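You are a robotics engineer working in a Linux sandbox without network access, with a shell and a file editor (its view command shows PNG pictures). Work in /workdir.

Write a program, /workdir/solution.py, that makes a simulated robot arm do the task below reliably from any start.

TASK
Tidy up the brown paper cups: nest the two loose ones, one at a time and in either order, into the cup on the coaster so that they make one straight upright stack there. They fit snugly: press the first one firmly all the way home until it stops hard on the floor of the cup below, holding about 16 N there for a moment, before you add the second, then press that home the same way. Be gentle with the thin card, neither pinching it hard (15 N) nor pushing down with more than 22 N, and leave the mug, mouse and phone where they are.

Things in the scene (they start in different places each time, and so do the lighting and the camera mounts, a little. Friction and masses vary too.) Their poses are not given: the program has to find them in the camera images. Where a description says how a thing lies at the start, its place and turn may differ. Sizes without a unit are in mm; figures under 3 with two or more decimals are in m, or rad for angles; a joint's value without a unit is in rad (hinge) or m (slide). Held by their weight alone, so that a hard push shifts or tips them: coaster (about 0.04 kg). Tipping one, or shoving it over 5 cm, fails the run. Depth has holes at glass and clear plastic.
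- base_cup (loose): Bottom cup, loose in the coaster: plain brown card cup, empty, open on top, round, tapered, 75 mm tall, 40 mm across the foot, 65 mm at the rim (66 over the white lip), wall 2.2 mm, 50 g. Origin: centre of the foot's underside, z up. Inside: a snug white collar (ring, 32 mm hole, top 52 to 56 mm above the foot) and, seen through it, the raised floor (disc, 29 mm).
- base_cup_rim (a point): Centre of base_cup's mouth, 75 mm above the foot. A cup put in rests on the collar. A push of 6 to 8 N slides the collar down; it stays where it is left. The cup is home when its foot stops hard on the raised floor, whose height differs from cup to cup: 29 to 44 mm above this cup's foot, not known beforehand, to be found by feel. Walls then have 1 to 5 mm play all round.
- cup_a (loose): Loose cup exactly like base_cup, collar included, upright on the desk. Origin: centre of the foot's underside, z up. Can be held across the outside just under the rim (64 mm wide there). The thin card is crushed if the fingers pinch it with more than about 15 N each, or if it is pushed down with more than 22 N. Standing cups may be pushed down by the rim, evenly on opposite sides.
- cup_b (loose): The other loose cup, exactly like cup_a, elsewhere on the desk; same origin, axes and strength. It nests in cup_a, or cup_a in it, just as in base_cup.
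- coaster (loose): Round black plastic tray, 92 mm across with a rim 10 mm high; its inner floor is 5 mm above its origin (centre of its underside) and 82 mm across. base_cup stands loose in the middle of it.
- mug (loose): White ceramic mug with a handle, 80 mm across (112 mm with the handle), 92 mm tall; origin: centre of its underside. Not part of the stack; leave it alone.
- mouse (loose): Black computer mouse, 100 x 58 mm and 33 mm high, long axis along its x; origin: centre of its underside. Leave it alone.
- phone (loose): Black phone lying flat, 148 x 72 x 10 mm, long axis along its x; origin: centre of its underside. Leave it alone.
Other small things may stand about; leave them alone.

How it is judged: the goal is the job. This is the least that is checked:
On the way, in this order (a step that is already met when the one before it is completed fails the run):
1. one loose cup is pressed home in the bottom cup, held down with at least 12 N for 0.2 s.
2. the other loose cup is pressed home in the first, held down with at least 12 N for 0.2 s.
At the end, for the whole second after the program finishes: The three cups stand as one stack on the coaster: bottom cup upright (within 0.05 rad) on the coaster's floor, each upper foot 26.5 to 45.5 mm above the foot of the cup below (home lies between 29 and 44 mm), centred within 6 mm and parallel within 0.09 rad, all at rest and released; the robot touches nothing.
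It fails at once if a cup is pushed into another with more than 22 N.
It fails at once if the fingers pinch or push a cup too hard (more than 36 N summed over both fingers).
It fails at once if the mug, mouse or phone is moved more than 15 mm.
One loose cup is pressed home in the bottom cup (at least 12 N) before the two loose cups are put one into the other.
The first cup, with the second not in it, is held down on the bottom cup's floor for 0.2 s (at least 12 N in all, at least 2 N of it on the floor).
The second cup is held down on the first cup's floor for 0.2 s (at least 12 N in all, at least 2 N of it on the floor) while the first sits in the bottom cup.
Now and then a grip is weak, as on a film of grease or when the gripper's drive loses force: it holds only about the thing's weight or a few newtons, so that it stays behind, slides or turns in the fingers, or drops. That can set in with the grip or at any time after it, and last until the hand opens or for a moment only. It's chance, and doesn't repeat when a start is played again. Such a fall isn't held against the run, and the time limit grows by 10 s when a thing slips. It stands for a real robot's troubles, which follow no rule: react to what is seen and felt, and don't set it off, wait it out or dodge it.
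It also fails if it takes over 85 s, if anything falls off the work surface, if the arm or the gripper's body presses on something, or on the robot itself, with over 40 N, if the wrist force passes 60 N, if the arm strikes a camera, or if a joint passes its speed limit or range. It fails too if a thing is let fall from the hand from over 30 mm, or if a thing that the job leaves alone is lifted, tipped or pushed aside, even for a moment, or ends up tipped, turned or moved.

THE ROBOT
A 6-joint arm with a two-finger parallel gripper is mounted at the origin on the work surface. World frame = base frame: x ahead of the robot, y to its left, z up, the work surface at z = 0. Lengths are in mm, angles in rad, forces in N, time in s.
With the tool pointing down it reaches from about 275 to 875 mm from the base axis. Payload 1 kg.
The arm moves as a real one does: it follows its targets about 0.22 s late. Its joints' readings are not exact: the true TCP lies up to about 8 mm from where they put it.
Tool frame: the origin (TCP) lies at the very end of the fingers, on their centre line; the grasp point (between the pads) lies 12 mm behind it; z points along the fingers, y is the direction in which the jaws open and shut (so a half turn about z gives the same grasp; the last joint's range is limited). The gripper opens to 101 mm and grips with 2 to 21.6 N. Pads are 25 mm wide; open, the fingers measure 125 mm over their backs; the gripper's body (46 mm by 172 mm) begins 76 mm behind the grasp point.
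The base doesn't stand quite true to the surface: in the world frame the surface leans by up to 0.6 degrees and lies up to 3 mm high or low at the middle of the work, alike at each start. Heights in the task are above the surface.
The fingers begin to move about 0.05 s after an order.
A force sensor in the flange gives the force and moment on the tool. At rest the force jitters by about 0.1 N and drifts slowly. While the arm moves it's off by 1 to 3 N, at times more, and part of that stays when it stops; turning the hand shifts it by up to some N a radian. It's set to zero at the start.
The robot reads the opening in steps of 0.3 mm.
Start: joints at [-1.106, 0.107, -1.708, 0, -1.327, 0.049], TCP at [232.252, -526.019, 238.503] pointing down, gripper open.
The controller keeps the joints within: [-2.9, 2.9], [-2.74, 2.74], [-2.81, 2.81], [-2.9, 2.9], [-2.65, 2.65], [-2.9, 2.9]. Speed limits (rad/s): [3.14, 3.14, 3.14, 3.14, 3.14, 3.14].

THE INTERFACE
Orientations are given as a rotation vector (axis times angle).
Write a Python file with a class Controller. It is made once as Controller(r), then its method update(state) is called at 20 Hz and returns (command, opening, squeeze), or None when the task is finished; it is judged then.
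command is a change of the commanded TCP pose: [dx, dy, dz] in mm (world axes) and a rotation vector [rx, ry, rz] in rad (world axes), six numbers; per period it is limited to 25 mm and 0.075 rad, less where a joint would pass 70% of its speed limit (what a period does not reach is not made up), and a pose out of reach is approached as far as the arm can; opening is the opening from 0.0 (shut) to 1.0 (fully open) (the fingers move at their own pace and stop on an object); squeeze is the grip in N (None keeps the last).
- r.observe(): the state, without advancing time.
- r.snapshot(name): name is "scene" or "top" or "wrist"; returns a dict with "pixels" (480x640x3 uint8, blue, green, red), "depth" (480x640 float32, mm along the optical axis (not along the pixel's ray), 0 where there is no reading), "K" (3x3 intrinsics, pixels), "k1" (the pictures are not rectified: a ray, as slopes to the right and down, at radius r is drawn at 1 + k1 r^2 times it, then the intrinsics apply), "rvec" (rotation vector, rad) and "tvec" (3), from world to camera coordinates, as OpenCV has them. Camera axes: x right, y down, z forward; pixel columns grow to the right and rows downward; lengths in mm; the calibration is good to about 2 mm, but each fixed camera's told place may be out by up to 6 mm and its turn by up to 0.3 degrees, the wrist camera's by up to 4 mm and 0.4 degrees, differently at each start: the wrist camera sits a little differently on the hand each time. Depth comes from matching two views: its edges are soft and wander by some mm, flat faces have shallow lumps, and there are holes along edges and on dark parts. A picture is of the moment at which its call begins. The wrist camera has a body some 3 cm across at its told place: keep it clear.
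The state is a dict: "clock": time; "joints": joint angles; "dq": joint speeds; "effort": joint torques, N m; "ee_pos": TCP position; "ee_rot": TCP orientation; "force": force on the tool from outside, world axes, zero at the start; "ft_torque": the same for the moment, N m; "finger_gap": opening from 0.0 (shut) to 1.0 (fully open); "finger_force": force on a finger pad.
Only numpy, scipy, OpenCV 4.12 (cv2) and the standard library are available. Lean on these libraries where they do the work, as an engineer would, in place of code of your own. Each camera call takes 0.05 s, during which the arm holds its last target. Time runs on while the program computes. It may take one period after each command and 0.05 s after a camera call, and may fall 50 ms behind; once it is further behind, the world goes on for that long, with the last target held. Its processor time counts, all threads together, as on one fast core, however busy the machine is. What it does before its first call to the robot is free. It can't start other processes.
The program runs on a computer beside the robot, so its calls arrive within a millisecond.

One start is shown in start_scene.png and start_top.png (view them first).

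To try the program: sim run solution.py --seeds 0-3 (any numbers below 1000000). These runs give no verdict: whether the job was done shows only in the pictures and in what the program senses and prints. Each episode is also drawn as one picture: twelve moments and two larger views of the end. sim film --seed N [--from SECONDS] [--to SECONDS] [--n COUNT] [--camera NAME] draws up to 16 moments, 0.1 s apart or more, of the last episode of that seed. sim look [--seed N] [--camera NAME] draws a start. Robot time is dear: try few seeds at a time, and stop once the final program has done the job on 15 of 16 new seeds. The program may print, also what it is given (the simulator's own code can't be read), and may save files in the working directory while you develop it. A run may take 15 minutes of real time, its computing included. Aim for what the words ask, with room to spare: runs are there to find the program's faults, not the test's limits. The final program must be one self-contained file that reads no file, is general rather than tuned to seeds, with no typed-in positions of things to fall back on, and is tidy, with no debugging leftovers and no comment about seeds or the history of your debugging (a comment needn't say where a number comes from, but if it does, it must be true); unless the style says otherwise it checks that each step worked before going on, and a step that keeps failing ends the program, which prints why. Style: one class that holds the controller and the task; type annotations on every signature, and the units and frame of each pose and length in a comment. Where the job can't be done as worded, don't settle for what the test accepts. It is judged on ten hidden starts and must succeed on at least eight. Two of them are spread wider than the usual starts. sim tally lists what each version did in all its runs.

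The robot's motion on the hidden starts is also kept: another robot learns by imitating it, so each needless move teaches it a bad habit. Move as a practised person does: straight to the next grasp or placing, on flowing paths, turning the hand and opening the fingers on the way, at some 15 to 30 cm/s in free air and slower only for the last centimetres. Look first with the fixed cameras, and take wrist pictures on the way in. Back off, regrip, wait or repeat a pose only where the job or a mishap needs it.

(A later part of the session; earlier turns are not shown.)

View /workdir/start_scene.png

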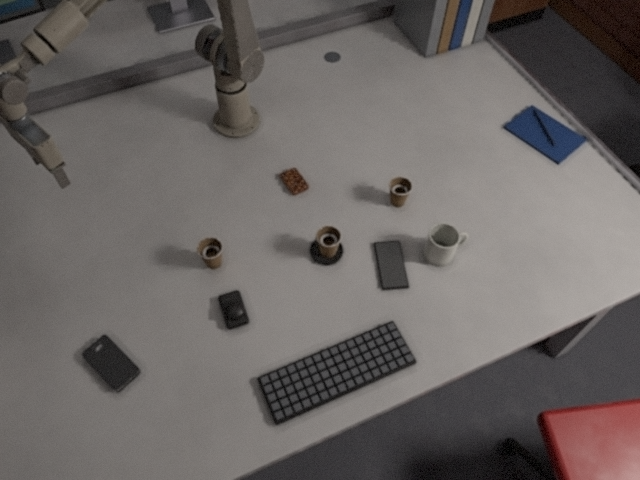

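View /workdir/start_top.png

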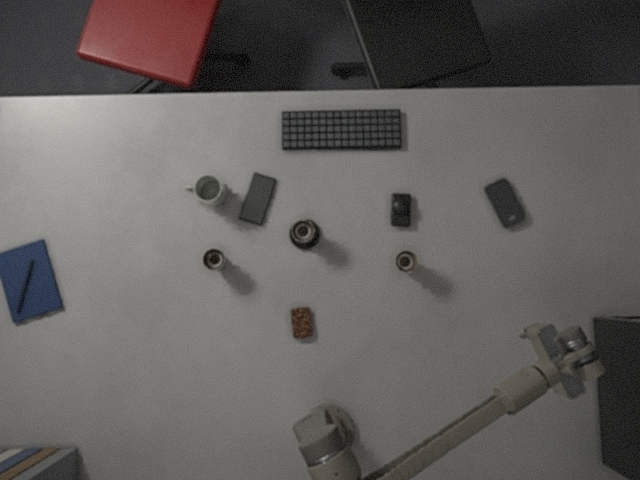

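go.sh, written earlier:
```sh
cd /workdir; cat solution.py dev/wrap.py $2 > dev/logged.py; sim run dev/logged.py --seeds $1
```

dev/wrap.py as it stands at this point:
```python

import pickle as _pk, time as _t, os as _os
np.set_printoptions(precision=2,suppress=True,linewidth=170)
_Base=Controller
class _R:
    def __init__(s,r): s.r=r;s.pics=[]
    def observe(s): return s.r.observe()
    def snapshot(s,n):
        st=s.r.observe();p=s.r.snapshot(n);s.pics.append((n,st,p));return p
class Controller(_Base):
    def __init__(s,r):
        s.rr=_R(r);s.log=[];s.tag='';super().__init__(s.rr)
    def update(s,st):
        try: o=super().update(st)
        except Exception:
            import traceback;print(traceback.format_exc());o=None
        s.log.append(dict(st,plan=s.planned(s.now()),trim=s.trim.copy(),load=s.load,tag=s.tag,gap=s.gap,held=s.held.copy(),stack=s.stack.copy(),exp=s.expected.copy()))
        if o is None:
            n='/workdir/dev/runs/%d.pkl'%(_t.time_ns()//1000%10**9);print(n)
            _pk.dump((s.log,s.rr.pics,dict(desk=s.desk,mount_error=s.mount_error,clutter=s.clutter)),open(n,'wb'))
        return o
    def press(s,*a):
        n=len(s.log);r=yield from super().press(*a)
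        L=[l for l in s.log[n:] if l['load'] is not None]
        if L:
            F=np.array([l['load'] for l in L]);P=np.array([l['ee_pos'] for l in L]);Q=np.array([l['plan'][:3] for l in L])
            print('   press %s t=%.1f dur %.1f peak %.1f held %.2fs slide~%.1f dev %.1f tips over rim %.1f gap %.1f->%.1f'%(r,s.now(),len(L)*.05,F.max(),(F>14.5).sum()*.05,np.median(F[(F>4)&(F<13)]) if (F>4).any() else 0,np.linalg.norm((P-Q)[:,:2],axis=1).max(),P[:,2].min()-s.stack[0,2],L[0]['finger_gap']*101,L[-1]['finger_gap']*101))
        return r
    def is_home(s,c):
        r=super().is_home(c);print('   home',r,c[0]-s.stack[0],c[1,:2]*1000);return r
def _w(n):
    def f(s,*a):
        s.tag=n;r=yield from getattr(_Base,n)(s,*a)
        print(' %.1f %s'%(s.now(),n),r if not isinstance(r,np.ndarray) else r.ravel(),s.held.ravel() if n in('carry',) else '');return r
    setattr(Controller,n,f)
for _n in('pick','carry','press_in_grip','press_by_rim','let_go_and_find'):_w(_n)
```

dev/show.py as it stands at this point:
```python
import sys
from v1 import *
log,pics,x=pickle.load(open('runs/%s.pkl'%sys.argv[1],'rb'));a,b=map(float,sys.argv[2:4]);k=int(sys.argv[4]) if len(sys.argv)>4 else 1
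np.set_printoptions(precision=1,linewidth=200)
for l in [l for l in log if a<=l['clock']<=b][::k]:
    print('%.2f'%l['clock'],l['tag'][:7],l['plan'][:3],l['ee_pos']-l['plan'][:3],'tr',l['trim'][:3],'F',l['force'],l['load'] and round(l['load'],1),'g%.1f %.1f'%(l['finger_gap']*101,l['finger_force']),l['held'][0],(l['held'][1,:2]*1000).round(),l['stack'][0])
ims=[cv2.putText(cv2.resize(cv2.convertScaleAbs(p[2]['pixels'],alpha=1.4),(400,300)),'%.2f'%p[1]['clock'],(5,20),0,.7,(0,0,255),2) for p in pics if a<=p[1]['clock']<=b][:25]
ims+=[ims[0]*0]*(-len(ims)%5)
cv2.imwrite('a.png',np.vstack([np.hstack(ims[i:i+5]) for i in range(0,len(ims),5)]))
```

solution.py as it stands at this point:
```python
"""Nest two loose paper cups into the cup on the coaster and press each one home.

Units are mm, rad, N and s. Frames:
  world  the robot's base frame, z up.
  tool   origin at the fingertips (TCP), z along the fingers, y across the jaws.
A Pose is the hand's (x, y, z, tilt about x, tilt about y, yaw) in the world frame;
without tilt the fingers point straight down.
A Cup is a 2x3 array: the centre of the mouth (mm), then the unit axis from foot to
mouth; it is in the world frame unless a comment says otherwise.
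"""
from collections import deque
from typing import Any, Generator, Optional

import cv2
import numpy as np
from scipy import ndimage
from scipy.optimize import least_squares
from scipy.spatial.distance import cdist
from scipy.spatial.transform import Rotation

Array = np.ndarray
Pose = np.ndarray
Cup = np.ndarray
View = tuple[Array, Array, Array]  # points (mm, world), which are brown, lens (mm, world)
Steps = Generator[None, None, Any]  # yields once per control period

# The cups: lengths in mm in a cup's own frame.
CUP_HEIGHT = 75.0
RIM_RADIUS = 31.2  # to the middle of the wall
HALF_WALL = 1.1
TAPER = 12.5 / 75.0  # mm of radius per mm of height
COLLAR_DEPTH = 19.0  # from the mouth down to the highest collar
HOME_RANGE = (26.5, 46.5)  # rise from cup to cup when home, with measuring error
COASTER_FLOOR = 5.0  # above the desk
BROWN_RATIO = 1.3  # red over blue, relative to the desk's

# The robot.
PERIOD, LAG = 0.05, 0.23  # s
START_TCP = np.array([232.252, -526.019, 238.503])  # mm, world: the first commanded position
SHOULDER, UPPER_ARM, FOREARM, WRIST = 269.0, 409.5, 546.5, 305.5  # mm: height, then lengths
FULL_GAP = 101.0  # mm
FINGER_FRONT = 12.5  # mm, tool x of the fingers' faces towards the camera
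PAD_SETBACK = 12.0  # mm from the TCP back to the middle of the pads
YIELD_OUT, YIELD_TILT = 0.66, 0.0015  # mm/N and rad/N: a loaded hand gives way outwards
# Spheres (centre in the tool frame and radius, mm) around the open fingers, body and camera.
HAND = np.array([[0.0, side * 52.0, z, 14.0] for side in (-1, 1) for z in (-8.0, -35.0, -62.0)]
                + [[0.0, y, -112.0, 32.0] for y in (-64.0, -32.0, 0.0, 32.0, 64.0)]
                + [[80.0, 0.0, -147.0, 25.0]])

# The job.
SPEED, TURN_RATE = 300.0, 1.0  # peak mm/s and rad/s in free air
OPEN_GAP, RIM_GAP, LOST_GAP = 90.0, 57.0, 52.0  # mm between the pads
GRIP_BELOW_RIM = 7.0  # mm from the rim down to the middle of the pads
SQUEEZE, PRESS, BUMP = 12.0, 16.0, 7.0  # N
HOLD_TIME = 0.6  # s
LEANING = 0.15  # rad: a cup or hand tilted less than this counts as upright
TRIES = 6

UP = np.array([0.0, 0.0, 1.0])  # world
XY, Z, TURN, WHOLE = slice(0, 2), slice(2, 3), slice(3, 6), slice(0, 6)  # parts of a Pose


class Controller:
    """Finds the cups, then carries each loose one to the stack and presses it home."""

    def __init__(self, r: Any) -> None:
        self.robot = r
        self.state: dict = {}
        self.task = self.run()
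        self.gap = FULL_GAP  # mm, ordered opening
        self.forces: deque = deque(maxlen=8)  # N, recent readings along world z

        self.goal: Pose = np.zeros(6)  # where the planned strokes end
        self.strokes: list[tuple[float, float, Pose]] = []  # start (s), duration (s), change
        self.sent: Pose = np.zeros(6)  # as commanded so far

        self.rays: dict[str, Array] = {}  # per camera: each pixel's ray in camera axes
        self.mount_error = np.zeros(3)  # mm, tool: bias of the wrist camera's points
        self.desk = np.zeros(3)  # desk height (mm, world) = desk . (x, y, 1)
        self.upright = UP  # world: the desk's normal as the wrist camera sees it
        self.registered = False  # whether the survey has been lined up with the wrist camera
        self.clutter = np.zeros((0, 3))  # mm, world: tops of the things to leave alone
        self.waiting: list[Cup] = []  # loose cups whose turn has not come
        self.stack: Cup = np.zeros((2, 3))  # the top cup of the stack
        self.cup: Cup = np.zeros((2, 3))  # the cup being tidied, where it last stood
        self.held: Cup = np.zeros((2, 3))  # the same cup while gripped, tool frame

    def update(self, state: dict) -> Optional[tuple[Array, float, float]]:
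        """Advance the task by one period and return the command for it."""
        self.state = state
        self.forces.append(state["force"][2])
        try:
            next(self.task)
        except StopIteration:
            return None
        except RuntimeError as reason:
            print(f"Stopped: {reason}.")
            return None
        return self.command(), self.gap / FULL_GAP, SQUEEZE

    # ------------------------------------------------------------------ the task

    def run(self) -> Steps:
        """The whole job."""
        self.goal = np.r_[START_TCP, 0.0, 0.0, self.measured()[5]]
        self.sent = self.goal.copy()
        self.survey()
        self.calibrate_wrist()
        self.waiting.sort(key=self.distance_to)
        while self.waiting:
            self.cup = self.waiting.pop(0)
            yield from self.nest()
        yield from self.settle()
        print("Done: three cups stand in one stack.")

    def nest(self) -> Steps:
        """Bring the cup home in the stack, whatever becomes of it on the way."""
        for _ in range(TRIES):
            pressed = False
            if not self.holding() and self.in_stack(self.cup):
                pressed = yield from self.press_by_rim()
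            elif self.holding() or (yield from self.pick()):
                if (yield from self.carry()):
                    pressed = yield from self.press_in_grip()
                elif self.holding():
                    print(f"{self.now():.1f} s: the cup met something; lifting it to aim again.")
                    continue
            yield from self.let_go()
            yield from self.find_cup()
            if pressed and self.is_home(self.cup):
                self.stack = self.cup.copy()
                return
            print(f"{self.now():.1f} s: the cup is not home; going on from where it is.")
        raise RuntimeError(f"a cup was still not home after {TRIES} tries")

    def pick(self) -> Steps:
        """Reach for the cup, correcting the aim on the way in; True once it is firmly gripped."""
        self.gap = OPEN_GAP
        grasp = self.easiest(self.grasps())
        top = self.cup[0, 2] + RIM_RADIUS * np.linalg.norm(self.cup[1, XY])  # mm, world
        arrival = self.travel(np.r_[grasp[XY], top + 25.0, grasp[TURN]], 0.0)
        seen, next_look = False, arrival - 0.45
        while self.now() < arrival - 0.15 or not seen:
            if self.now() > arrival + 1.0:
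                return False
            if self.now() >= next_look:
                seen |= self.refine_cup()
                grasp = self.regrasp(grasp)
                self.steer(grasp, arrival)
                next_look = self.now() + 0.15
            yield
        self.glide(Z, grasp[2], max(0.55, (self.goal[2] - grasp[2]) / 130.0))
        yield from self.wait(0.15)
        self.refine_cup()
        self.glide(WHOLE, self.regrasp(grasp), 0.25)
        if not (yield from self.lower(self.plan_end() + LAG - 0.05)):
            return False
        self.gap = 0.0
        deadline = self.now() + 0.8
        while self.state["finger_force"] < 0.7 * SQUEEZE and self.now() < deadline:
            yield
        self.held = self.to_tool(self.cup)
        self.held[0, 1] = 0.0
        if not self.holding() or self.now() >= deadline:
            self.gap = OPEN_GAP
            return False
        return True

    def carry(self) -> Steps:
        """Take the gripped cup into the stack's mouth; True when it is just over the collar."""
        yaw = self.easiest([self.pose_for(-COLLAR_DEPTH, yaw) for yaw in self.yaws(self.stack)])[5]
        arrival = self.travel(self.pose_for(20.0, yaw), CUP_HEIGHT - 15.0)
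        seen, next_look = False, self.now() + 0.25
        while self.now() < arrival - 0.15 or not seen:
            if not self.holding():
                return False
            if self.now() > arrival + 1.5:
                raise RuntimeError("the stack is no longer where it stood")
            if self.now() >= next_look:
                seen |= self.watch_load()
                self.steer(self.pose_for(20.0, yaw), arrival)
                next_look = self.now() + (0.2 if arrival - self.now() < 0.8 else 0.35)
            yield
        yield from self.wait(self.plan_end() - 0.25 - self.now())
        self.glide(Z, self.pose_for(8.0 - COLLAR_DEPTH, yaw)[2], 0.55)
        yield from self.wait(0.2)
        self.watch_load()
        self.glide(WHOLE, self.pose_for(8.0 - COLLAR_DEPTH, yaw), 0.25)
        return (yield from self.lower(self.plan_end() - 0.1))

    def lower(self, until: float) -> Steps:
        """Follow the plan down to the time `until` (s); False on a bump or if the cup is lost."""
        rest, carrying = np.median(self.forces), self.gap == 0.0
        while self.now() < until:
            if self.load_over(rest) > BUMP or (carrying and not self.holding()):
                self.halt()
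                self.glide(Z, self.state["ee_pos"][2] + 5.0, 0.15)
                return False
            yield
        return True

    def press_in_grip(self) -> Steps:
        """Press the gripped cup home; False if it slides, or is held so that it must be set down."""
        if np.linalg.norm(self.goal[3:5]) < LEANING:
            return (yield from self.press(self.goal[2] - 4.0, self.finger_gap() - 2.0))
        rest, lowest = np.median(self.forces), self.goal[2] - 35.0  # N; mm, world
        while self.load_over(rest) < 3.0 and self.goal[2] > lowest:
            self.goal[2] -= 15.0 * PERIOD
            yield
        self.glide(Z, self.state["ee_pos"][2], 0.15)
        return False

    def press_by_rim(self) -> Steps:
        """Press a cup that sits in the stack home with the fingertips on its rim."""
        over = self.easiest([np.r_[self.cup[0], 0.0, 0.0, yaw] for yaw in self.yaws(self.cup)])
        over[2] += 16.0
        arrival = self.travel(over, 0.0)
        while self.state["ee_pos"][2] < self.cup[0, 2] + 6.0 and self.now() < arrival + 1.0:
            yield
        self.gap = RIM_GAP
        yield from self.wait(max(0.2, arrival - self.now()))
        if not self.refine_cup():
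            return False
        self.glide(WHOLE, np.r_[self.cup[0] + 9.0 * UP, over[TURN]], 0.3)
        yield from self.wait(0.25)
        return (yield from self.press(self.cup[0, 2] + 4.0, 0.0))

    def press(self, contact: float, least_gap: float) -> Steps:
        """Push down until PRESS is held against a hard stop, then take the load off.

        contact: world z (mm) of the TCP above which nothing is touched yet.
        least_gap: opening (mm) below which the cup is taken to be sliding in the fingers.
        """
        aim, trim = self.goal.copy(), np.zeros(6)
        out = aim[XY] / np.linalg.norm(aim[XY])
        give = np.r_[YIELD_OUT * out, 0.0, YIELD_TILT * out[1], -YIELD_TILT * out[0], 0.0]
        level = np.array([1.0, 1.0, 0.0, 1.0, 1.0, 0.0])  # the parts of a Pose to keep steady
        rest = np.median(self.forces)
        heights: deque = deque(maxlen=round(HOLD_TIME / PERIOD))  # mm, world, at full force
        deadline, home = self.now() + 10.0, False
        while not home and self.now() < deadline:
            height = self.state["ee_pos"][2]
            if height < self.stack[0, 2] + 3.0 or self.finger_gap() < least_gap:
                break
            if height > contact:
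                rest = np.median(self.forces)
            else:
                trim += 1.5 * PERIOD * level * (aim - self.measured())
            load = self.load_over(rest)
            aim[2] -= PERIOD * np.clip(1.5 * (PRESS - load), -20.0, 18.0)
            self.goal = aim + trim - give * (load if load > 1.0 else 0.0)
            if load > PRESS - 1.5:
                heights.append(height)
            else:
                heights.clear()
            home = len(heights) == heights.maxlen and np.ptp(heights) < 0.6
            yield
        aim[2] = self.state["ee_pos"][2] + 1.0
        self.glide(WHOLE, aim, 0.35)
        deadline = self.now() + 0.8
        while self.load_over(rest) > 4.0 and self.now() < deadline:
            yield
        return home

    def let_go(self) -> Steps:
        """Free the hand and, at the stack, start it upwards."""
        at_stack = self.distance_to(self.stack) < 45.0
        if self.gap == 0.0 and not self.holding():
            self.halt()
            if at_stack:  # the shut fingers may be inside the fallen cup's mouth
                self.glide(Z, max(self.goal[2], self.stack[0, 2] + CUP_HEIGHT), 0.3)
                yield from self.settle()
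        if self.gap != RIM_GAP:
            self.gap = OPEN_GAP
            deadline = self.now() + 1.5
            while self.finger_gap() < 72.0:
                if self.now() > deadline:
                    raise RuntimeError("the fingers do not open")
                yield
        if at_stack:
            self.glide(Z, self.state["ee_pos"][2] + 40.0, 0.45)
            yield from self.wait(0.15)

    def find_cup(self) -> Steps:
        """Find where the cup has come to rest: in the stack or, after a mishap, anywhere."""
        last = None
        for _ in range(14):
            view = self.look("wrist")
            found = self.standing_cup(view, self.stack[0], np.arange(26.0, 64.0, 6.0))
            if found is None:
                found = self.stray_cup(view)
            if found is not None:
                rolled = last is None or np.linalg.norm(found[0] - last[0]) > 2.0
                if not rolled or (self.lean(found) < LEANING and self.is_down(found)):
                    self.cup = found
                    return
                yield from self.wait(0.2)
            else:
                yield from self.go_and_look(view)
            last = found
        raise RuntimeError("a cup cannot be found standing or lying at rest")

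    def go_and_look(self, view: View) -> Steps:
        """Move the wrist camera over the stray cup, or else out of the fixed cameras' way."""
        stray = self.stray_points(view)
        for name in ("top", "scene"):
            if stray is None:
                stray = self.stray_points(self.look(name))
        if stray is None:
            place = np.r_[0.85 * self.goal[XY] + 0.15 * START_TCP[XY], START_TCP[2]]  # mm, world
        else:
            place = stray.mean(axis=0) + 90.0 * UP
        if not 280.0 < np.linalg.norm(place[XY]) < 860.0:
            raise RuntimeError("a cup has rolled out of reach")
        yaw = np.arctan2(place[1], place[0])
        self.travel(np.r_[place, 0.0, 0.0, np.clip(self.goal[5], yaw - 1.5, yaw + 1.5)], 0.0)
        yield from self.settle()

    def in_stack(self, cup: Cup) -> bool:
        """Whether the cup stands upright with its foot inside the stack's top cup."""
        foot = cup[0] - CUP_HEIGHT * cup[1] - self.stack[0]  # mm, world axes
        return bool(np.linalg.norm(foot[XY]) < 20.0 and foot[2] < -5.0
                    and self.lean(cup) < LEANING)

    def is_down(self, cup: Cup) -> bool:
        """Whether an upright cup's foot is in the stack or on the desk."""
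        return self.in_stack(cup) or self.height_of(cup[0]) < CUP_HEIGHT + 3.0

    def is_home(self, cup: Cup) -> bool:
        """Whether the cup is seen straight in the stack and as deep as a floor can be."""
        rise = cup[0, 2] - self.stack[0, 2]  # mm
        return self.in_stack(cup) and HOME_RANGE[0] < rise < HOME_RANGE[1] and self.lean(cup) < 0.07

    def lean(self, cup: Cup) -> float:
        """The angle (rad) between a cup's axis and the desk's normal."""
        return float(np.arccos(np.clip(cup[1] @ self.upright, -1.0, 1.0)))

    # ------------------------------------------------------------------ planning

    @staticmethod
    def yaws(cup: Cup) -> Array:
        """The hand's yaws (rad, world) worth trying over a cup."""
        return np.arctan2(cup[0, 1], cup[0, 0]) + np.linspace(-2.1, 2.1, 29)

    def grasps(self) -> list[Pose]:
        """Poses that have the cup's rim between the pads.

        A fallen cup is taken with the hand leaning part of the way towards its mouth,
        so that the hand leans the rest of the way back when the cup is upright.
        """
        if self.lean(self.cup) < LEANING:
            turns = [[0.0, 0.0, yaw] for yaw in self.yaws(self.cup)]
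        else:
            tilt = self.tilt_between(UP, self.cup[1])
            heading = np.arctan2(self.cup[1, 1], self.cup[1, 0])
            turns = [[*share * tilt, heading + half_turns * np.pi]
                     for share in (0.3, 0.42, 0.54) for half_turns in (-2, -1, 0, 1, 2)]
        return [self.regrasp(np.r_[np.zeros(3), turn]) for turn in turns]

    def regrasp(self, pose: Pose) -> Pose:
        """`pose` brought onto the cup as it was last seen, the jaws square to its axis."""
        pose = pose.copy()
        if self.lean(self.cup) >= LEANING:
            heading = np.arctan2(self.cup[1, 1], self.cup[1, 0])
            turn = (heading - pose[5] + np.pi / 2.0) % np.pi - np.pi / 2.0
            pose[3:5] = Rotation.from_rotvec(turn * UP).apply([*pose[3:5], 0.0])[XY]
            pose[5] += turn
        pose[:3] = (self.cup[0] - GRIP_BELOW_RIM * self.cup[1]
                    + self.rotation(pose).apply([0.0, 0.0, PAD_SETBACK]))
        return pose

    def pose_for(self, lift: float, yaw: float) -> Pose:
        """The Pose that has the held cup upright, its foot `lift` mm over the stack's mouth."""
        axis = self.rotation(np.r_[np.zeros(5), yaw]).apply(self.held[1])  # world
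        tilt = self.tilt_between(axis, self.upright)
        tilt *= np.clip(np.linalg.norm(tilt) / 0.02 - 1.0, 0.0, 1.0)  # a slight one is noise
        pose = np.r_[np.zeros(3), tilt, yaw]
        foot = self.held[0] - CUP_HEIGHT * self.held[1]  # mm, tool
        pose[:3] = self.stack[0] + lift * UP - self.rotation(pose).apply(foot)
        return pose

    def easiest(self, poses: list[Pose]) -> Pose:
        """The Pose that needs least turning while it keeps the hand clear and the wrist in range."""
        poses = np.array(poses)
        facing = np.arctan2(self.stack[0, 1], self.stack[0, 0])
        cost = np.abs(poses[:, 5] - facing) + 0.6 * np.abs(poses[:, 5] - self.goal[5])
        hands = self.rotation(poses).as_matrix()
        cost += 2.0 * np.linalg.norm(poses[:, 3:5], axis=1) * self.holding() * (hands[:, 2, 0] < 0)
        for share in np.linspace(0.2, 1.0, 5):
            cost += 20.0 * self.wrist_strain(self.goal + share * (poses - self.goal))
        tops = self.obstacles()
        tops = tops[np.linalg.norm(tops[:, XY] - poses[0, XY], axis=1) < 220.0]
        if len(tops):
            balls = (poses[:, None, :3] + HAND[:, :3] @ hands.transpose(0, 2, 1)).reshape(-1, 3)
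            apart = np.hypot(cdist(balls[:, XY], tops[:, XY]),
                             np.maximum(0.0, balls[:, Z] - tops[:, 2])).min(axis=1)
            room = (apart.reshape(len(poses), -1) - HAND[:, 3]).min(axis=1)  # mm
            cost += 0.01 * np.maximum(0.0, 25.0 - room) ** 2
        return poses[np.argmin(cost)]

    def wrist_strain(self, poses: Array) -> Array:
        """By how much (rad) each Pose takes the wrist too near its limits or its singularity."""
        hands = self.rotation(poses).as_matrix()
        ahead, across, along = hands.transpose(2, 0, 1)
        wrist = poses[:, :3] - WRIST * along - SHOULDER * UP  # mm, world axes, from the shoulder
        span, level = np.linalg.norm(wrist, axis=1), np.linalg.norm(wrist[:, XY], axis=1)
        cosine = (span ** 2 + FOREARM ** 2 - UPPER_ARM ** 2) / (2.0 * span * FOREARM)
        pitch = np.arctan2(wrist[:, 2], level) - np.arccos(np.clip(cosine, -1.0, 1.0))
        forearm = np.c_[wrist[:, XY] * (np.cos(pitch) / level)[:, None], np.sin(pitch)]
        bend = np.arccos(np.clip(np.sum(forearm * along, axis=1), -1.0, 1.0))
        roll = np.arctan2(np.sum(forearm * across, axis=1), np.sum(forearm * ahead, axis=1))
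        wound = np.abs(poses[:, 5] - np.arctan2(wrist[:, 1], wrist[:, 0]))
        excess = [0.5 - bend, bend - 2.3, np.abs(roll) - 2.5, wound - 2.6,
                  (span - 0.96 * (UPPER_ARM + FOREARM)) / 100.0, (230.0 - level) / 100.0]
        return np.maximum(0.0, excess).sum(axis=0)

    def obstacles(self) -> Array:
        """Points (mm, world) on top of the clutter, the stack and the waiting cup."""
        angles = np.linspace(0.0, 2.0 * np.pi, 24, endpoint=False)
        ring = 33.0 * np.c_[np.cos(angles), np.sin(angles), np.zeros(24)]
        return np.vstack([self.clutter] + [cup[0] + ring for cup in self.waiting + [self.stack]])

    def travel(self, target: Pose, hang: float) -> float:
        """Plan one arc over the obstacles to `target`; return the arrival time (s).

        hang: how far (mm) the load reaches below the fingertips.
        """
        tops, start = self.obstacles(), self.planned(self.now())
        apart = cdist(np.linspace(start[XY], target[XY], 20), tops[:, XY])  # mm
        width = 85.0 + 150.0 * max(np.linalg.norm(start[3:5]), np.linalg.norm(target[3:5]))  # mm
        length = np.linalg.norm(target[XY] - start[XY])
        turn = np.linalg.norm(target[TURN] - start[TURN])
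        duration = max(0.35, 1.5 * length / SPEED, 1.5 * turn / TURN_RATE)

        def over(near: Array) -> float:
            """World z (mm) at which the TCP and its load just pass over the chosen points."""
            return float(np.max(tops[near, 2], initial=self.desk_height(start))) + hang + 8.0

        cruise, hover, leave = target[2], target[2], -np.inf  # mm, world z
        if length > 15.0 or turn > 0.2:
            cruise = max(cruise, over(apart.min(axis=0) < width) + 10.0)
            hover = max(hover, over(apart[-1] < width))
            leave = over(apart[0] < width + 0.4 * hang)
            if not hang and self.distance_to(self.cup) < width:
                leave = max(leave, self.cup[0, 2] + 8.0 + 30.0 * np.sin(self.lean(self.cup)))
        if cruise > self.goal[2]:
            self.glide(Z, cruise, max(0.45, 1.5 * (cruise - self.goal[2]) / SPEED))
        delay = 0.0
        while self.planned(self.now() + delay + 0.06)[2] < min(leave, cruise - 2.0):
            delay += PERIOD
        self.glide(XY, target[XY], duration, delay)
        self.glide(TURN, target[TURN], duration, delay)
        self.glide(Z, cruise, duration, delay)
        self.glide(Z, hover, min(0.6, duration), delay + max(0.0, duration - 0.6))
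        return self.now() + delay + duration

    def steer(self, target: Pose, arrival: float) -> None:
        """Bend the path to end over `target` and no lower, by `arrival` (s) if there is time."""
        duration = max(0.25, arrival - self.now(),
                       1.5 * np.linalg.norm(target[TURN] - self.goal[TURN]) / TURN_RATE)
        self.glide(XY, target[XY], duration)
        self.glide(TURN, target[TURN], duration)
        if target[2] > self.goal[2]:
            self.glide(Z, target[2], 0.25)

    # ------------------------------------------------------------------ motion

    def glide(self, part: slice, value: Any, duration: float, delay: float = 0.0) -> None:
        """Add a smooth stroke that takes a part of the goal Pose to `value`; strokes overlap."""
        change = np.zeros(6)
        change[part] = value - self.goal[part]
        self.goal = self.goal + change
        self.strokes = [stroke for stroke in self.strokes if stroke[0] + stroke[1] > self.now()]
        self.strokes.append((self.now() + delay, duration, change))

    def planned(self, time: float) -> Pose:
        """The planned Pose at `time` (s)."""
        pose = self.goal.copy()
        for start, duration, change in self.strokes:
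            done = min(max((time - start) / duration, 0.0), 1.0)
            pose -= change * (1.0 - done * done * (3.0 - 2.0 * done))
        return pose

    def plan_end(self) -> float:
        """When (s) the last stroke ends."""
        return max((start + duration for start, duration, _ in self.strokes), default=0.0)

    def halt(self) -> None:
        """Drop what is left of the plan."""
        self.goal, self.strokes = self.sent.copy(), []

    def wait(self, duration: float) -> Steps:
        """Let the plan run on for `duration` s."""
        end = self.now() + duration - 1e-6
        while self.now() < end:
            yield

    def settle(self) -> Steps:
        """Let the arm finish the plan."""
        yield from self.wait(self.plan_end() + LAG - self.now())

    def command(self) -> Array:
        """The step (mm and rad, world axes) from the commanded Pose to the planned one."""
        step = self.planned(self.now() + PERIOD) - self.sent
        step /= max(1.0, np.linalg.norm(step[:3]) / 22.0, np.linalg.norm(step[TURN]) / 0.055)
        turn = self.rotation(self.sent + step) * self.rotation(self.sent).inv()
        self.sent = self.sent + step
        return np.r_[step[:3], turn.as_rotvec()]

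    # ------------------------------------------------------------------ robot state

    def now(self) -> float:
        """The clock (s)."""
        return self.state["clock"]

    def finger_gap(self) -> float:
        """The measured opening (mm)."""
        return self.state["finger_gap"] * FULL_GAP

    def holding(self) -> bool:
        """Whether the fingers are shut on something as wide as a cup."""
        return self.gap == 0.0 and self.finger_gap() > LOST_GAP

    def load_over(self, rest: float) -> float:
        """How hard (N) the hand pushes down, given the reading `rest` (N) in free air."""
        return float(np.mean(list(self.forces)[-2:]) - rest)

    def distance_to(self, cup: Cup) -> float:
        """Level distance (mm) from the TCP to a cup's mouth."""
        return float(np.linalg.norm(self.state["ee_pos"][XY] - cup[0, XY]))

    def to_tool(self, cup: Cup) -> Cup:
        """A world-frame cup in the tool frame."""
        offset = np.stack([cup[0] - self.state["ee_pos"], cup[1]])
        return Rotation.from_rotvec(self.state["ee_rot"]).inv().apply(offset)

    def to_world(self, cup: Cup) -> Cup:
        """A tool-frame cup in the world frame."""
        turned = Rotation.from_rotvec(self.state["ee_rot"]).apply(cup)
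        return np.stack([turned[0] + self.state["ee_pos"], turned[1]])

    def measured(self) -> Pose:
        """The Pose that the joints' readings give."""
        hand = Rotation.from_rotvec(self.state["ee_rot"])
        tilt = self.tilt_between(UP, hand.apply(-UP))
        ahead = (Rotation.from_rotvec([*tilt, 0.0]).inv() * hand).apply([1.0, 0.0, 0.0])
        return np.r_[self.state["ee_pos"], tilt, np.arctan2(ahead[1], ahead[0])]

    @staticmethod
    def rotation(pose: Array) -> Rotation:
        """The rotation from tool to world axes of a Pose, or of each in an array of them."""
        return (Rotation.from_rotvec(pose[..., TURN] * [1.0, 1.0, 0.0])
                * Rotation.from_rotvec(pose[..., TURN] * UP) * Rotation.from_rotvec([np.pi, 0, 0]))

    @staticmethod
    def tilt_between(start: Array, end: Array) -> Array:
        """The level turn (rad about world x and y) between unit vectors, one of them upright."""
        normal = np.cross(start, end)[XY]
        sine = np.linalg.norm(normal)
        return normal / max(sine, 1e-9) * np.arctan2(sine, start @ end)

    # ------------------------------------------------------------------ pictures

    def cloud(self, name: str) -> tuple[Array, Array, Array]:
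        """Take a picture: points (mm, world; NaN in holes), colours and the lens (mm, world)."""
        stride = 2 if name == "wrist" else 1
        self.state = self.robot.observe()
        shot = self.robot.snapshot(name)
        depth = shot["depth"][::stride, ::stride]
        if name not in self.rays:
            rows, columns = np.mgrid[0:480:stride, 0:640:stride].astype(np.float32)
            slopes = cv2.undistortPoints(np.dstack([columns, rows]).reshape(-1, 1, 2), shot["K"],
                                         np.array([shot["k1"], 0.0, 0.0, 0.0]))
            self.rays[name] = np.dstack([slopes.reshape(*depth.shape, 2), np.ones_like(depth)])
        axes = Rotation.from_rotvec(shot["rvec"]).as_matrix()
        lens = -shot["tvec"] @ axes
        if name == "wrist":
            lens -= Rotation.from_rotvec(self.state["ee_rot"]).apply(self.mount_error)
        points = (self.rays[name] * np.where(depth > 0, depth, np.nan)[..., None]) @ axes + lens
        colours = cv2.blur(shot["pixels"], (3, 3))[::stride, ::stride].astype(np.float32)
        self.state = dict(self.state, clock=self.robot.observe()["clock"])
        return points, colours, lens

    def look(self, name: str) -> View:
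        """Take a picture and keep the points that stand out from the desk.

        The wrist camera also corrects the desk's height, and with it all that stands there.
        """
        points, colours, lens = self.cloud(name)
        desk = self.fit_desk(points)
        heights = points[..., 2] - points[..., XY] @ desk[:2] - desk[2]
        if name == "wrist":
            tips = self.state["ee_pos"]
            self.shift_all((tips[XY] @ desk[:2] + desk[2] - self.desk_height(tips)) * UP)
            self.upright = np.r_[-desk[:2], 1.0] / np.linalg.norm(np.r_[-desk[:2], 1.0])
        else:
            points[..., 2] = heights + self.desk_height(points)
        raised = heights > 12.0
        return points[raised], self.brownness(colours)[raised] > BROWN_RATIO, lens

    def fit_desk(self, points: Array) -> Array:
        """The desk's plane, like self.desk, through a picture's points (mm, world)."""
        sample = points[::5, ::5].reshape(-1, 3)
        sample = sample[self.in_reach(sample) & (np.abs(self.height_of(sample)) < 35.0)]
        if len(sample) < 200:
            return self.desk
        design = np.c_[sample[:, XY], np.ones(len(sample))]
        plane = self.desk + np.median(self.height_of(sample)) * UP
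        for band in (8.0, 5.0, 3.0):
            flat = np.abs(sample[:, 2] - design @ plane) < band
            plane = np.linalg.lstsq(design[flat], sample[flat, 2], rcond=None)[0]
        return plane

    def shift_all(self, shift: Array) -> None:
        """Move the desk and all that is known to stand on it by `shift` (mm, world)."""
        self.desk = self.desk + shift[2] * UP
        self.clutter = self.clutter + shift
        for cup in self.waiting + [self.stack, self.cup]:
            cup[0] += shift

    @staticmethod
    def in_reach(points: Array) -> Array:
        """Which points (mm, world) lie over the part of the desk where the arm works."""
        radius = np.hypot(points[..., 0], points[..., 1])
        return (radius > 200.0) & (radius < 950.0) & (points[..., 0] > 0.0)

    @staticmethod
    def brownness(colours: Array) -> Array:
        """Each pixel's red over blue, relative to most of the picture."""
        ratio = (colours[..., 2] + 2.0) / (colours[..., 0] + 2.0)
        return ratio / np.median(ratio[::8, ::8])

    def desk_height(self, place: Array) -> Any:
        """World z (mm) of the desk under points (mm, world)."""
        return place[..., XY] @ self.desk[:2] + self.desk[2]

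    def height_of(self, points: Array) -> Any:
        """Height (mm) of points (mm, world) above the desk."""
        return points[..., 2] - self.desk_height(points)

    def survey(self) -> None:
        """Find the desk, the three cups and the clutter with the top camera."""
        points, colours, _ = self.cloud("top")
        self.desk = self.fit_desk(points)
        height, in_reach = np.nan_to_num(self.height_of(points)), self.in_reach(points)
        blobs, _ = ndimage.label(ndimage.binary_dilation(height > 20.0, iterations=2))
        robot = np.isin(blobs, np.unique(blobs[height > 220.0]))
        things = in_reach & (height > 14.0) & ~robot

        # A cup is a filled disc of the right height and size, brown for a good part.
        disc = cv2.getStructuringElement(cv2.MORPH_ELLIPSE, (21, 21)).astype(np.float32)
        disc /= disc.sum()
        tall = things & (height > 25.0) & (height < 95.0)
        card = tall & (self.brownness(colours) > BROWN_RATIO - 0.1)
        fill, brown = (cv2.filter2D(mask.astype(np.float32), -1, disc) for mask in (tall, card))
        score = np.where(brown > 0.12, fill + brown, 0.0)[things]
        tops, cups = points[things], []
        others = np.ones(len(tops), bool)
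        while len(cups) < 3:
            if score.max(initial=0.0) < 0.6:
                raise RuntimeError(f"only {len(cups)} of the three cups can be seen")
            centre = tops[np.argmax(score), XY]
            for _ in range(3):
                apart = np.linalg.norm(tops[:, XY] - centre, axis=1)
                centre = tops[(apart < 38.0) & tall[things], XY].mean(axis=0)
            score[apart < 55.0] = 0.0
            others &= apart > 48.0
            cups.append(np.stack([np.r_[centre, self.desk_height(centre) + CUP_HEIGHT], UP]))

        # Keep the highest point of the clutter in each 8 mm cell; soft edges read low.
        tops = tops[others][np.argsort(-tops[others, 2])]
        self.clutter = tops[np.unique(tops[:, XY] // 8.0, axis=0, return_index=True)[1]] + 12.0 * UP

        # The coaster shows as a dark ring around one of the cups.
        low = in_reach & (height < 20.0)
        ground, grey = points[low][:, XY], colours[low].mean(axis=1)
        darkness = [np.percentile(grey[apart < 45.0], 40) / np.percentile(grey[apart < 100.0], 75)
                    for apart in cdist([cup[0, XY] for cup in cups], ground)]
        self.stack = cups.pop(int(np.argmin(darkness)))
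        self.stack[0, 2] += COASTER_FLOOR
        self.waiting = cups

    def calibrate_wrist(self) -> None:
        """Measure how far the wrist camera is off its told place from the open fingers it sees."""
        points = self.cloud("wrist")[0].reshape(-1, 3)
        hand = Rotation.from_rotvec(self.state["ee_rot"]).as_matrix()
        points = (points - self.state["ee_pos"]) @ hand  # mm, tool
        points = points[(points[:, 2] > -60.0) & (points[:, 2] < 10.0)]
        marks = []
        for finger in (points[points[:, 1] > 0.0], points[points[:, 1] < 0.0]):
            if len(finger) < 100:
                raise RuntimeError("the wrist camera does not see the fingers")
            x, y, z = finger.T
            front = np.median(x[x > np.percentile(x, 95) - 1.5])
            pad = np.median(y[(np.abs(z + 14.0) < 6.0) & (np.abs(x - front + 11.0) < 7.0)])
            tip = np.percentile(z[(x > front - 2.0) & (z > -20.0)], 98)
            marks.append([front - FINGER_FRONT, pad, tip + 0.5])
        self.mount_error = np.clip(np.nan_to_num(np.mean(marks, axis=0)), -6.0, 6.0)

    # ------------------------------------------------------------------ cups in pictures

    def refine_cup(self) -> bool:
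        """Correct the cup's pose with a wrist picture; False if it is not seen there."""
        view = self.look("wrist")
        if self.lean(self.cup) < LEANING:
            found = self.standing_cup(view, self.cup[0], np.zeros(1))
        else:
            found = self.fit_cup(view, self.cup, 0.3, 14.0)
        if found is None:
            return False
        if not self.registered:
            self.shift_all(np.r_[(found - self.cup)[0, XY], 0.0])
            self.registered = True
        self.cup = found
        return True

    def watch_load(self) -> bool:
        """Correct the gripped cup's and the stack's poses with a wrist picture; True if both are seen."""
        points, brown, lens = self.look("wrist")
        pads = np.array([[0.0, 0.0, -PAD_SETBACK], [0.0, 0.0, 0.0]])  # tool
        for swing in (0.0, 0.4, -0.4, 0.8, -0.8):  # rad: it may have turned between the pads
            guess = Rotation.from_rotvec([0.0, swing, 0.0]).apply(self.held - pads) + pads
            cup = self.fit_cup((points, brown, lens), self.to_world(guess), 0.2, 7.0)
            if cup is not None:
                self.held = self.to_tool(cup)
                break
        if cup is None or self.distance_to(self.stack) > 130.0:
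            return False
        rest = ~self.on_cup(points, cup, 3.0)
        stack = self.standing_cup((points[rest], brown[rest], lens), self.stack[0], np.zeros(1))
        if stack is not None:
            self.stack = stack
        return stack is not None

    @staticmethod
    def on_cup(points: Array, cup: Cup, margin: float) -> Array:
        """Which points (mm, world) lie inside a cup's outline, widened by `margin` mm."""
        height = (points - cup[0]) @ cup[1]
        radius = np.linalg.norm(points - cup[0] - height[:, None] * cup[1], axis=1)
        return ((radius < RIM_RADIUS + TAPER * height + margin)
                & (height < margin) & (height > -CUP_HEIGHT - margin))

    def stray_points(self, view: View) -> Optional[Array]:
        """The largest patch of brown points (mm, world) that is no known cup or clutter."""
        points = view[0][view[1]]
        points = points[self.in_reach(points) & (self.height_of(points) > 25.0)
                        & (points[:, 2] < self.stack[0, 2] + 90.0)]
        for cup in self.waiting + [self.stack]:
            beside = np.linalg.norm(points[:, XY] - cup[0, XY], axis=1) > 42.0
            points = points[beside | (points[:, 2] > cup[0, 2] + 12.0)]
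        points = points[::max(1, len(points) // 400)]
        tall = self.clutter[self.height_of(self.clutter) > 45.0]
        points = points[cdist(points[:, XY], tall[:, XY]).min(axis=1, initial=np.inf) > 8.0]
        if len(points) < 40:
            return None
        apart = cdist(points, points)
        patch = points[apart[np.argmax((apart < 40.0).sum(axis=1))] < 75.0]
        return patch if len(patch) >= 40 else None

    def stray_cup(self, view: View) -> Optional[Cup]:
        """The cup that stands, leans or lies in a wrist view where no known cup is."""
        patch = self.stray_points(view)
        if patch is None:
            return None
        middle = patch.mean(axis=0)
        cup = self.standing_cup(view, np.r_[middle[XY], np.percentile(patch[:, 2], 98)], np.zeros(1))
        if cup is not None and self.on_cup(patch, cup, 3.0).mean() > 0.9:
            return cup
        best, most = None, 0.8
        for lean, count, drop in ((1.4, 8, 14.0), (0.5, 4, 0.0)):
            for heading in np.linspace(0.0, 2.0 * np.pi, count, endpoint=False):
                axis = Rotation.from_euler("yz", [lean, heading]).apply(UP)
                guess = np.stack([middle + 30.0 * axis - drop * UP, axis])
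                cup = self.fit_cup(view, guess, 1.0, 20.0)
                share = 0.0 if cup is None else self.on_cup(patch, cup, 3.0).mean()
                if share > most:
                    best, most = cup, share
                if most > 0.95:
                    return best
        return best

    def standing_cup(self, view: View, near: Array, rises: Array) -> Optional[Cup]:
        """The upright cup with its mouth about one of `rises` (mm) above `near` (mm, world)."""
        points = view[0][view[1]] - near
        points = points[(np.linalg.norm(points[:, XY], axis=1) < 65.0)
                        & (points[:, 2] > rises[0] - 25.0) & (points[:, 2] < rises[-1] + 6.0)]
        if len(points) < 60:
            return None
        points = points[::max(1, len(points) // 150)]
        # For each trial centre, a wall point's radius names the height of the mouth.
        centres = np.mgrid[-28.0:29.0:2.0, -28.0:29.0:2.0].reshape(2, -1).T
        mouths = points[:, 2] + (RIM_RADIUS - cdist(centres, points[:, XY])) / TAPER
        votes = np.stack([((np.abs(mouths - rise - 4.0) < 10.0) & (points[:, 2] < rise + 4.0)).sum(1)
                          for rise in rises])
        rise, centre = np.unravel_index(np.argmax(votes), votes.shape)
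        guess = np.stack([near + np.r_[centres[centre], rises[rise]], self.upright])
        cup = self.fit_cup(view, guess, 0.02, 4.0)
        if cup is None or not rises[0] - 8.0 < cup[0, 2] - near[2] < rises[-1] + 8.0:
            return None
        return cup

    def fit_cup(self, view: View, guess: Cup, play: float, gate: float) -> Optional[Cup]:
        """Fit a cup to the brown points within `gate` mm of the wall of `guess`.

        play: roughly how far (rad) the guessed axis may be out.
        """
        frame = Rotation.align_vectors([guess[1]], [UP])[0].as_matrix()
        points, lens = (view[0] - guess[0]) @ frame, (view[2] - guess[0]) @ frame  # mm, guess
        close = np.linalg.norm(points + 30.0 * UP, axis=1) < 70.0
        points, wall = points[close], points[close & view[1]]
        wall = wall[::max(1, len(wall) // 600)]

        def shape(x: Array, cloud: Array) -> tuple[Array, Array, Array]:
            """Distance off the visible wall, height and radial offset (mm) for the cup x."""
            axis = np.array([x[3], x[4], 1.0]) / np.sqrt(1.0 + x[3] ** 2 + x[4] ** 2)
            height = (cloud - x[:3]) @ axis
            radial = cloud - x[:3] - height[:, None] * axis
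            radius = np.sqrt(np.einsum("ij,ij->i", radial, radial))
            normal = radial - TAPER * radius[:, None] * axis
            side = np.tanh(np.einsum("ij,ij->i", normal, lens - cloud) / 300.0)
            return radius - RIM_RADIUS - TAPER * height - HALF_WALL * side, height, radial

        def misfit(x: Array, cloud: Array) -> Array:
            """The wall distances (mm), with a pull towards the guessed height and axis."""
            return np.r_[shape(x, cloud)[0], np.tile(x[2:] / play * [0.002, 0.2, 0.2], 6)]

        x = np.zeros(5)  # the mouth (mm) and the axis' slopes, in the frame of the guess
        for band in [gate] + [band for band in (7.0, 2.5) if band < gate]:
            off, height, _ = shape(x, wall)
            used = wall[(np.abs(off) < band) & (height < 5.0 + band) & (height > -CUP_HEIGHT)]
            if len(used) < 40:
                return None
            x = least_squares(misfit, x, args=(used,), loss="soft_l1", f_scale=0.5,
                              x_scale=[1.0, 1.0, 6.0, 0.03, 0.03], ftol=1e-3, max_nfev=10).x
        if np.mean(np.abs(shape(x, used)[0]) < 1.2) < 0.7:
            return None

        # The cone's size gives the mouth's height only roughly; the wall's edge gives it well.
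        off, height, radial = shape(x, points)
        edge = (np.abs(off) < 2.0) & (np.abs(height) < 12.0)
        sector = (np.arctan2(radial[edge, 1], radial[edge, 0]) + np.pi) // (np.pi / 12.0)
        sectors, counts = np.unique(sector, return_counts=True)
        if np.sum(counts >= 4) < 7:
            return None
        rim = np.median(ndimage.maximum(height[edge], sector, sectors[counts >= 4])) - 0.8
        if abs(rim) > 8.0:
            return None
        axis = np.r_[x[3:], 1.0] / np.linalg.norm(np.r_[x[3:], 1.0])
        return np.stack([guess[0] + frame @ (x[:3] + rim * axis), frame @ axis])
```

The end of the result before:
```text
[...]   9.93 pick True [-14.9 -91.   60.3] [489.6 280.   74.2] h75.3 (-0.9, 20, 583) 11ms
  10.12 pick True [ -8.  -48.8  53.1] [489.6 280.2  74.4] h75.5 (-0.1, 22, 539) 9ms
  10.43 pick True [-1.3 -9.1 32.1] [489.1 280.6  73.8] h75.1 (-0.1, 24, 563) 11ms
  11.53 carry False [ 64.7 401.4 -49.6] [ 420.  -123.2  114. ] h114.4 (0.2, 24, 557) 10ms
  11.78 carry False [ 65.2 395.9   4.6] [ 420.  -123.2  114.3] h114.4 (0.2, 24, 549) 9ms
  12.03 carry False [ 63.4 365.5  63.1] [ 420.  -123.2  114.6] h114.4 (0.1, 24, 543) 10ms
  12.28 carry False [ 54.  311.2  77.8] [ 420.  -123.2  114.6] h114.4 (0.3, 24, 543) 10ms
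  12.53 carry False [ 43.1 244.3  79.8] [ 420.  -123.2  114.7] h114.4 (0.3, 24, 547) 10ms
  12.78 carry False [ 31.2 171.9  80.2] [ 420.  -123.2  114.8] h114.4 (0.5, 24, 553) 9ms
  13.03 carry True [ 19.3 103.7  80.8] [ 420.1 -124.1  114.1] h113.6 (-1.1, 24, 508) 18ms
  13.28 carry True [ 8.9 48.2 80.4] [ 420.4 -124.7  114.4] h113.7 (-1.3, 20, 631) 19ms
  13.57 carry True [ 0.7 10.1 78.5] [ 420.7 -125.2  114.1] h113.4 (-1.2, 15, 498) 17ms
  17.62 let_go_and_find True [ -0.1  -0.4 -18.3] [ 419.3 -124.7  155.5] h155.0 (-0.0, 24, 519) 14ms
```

```bash
cd /workdir; python3 - <<'E'
s=open('solution.py').read()
def rep(a,b,n=1):
    global s
    assert s.count(a)==n,(a,s.count(a)); s=s.replace(a,b)
rep("RIM_RADIUS = 31.2","RIM_RADIUS = 31.1")
rep("""                seen |= self.watch_load()
""","""                seen |= self.watch_load(0.5 if self.now() < arrival + 0.1 else 0.3)
""")
rep("""        self.watch_load()
""","""        self.watch_load(0.5)
""")
rep('''    def watch_load(self) -> bool:
        """Correct the gripped cup's and the stack's poses with a wrist picture; True if both are seen."""
''','''    def watch_load(self, arc: float) -> bool:
        """Correct the poses of the gripped cup and the stack; True if the wrist camera sees both.

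        arc: the share of the stack's rim that must be in view.
        """
''')
rep("""        rest = ~self.on_cup(points, cup, 3.0)
        stack = self.standing_cup((points[rest], brown[rest], lens), self.stack[0], np.zeros(1))
""","""        rest = ~self.on_cup(points, cup, 3.0)
        stack = self.standing_cup((points[rest], brown[rest], lens), self.stack[0], arc=arc)
""")
rep("self.standing_cup(view, self.cup[0], np.zeros(1))","self.standing_cup(view, self.cup[0])")
rep("np.percentile(patch[:, 2], 98)], np.zeros(1))","np.percentile(patch[:, 2], 98)])")
rep("np.arange(26.0, 64.0, 6.0))","range(26, 64, 6))")
rep('''    def standing_cup(self, view: View, near: Array, rises: Array) -> Optional[Cup]:
''','''    def standing_cup(self, view: View, near: Array, rises: Sequence[float] = (0.0,),
                     arc: float = 0.5) -> Optional[Cup]:
''')
rep("Optional\n\nimport cv2","Optional, Sequence\n\nimport cv2")
rep("self.fit_cup(view, guess, 0.02, 4.0)","self.fit_cup(view, guess, 0.02, 4.0, arc)")
rep("""    def fit_cup(self, view: View, guess: Cup, play: float, gate: float) -> Optional[Cup]:""","""    def fit_cup(self, view: View, guess: Cup, play: float, gate: float,
                arc: float = 0.3) -> Optional[Cup]:""")
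rep("""may be out.
""","""may be out.
        arc: the share of the rim that must be in view.
""")
rep("if np.sum(counts >= 4) < 7:","if np.sum(counts >= 4) < 24 * arc:")
open('solution.py','w').write(s)
E
cat > dev/wrap.py <<'E'

import pickle as _pk, time as _t, os as _os
np.set_printoptions(precision=2,suppress=True,linewidth=170)
_Base=Controller
class _R:
    def __init__(s,r): s.r=r;s.pics=[]
    def observe(s): return s.r.observe()
    def snapshot(s,n):
        st=s.r.observe();p=s.r.snapshot(n);s.pics.append((n,st,p));return p
class Controller(_Base):
    def __init__(s,r):
        s.rr=_R(r);s.log=[];s.tag='';super().__init__(s.rr)
    def fault(s,o): return o
    def update(s,st):
        try: o=super().update(st)
        except Exception:
            import traceback;print(traceback.format_exc());o=None
        s.log.append(dict(st,plan=s.planned(s.now()),tag=s.tag,gap=s.gap,held=s.held.copy(),stack=s.stack.copy(),cup=s.cup.copy()))
        if o is None:
            n='/workdir/dev/runs/%d.pkl'%(_t.time_ns()//10**6%10**8);print(n)
            _pk.dump((s.log,s.rr.pics,dict(desk=s.desk,mount_error=s.mount_error,clutter=s.clutter)),open(n,'wb'))
            return o
        return s.fault(o)
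    def press(s,*a):
        n=len(s.log);g=s.goal.copy();r=yield from super().press(*a)
        L=s.log[n:]
        if L:
            F=np.array([l['force'][2] for l in L]);P=np.array([l['ee_pos'] for l in L]);f0=np.median(F[:8]);F=F-f0
            print('   press %s dur %.1f rest %.1f peak %.1f held %.2fs slide~%.1f contact-margin %.1f dev %.1f tips over rim %.1f gap %.1f->%.1f'%(r,len(L)*.05,f0,F.max(),(F>14).sum()*.05,np.median(F[(F>4)&(F<13)]) if (F>4).any() else 0,a[0]-P[np.argmax(F>2.5),2],np.linalg.norm((P-g[:3])[6:,:2],axis=1).max(initial=0),P[:,2].min()-s.stack[0,2],L[0]['finger_gap']*101,L[-1]['finger_gap']*101))
        return r
    def is_home(s,c):
        r=super().is_home(c);print('   home',r,c[0]-s.stack[0],'lean %.3f'%s.lean(c));return r
def _w(n):
    def f(s,*a):
        s.tag=n;r=yield from getattr(_Base,n)(s,*a)
        if not(r is True and n!='carry'):print(' %.1f %s'%(s.now(),n),r,s.held.ravel() if n=='carry' else s.cup.ravel() if n=='find_cup' else '')
        return r
    setattr(Controller,n,f)
for _n in('pick','carry','press_in_grip','press_by_rim','find_cup','go_and_look'):_w(_n)
E
sed -i "s/'tr',l\['trim'\]\[:3\],//; s/l\['load'\] and round(l\['load'\],1),//" dev/show.py; mkdir dev/old; mv dev/runs/* dev/old; bash dev/go.sh 4-9
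```

```text
seed 4: ran (22.07 s, 0.07 s of it while the program computed)
  peaks (forces smoothed over 0.04 s; joint_speed as a share of its limit): {'wrist_N': 15.24, 'joint_speed': 0.19}
  printed:
     4.6 carry True [ -0.63  -0.24 -18.19  -0.02  -0.    -1.  ]
       press True dur 4.8 rest -0.4 peak 15.5 held 0.95s slide~6.6 contact-margin 5.0 dev 1.9 tips over rim 11.2 gap 62.6->62.6
     9.3 press_in_grip True 
     9.7 find_cup None [548.16 -28.34 111.17  -0.02  -0.01   1.  ]
       home True [-0.61 -0.23 30.07] lean 0.012
     15.5 carry True [ -0.52  -0.2  -18.25  -0.02   0.01  -1.  ]
       press True dur 4.4 rest -0.3 peak 15.7 held 0.95s slide~6.5 contact-margin 4.8 dev 2.4 tips over rim 15.9 gap 63.8->63.8
     19.9 press_in_grip True 
     20.3 find_cup None [547.78 -28.17 145.63  -0.02   0.     1.  ]
       home True [-1.35 -0.4  34.67] lean 0.002
    Done: three cups stand in one stack.
    /workdir/dev/runs/15459777.pkl
seed 5: ran (23.4 s, 0.1 s of it while the program computed)
  peaks (forces smoothed over 0.04 s; joint_speed as a share of its limit): {'wrist_N': 15.3, 'joint_speed': 0.21}
  printed:
     4.7 carry True [ -5.87  -0.43 -16.35  -0.02  -0.05  -1.  ]
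       press True dur 5.0 rest -0.6 peak 16.2 held 1.00s slide~7.6 contact-margin 5.5 dev 1.4 tips over rim 16.0 gap 62.2->61.9
     9.7 press_in_grip True 
     10.1 find_cup None [545.76 -13.86 118.75  -0.01   0.05   1.  ]
       home True [-1.4  -0.91 38.2 ] lean 0.052
     16.4 carry True [ -0.54  -0.3  -18.39  -0.02   0.    -1.  ]
       press True dur 4.8 rest -0.4 peak 15.6 held 1.05s slide~6.5 contact-margin 6.9 dev 1.8 tips over rim 12.6 gap 62.9->62.9
     21.2 press_in_grip True 
     21.6 find_cup None [546.01 -13.87 150.82  -0.02   0.01   1.  ]
       home True [-0.79 -0.27 31.44] lean 0.008
    Done: three cups stand in one stack.
    /workdir/dev/runs/15478756.pkl
seed 6: ran (21.41 s, 0.11 s of it while the program computed)
  peaks (forces smoothed over 0.04 s; joint_speed as a share of its limit): {'wrist_N': 14.95, 'joint_speed': 0.18}
  printed:
     5.5 carry True [ -0.62  -0.38 -17.77  -0.02  -0.01  -1.  ]
       press True dur 4.5 rest -0.3 peak 15.6 held 1.05s slide~6.7 contact-margin 6.2 dev 1.8 tips over rim 19.0 gap 64.1->64.1
     10.0 press_in_grip True 
     10.3 find_cup None [601.2   71.95 118.38  -0.02  -0.     1.  ]
       home True [-1.37 -0.1  37.37] lean 0.009
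     14.7 carry True [ -0.82  -0.36 -17.91  -0.02   0.    -1.  ]
       press True dur 4.6 rest -0.5 peak 15.9 held 1.00s slide~6.6 contact-margin 7.3 dev 1.6 tips over rim 17.1 gap 64.1->64.1
     19.3 press_in_grip True 
     19.6 find_cup None [599.72  72.48 153.7   -0.02  -0.01   1.  ]
       home True [-1.6  -0.37 35.76] lean 0.010
    Done: three cups stand in one stack.
    /workdir/dev/runs/15459693.pkl
seed 7: ran (19.67 s, 0.17 s of it while the program computed)
  peaks (forces smoothed over 0.04 s; joint_speed as a share of its limit): {'wrist_N': 15.02, 'joint_speed': 0.2}
  printed:
     5.4 carry True [ -0.42  -0.17 -18.32  -0.02  -0.01  -1.  ]
       press True dur 3.4 rest -0.5 peak 16.2 held 0.95s slide~7.1 contact-margin 6.1 dev 2.6 tips over rim 25.0 gap 64.1->64.1
     8.8 press_in_grip True 
     9.1 find_cup None [432.97  71.1  123.37  -0.02   0.     1.  ]
       home True [-0.87 -0.05 43.71] lean 0.004
     13.8 carry True [ -0.38  -0.08 -18.33  -0.01   0.    -1.  ]
       press True dur 3.7 rest -0.7 peak 15.8 held 0.90s slide~6.9 contact-margin 6.2 dev 2.4 tips over rim 22.1 gap 64.1->64.1
     17.5 press_in_grip True 
     17.8 find_cup None [432.76  71.12 163.76  -0.01  -0.     1.  ]
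       home True [-0.82 -0.06 40.65] lean 0.004
    Done: three cups stand in one stack.
    /workdir/dev/runs/15456070.pkl
seed 8: ran (19.25 s)
  peaks (forces smoothed over 0.04 s; joint_speed as a share of its limit): {'wrist_N': 15.3, 'joint_speed': 0.21}
  printed:
     4.9 carry True [ -0.66  -0.16 -18.21  -0.02   0.    -1.  ]
       press True dur 3.5 rest -0.4 peak 16.1 held 0.95s slide~6.6 contact-margin 5.6 dev 2.5 tips over rim 23.5 gap 63.8->63.8
     8.4 press_in_grip True 
     8.8 find_cup None [453.1   62.8  122.92  -0.02   0.     1.  ]
       home True [-1.18 -0.6  41.96] lean 0.006
     12.8 carry True [ -0.99  -0.15 -18.33  -0.02   0.    -1.  ]
       press True dur 4.3 rest -0.8 peak 15.8 held 1.00s slide~6.8 contact-margin 5.0 dev 1.9 tips over rim 16.5 gap 62.6->62.6
     17.1 press_in_grip True 
     17.4 find_cup None [451.71  62.91 158.01  -0.02   0.     1.  ]
       home True [-1.49 -0.17 35.16] lean 0.005
    Done: three cups stand in one stack.
    /workdir/dev/runs/15494034.pkl
seed 9: ran (21.62 s, 0.07 s of it while the program computed)
  peaks (forces smoothed over 0.04 s; joint_speed as a share of its limit): {'wrist_N': 15.28, 'joint_speed': 0.19}
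  printed:
     4.8 carry True [ -0.9   -0.2  -18.24  -0.02  -0.    -1.  ]
       press True dur 4.3 rest -0.7 peak 16.0 held 1.10s slide~6.6 contact-margin 4.7 dev 2.0 tips over rim 17.8 gap 63.2->63.2
     9.1 press_in_grip True 
     9.4 find_cup None [610.15 -69.03 118.49  -0.03   0.     1.  ]
       home True [-1.61 -0.27 36.42] lean 0.005
     15.2 carry True [ -0.58  -0.14 -18.4   -0.01  -0.    -1.  ]
       press True dur 4.2 rest -0.8 peak 15.9 held 1.00s slide~6.6 contact-margin 7.4 dev 1.3 tips over rim 19.5 gap 62.9->62.9
     19.4 press_in_grip True 
     19.8 find_cup None [609.78 -68.32 157.13  -0.02   0.01   1.  ]
       home True [-1.41  0.43 38.25] lean 0.005
    Done: three cups stand in one stack.
    /workdir/dev/runs/15502673.pkl
seed 4 drawn, picture: /workdir/pics/film_16_4.png
seed 5 drawn, picture: /workdir/pics/film_16_5.png
seed 6 drawn, picture: /workdir/pics/film_16_6.png
seed 7 drawn, picture: /workdir/pics/film_16_7.png
seed 8 drawn, picture: /workdir/pics/film_16_8.png
seed 9 drawn, picture: /workdir/pics/film_16_9.png
6 run
```

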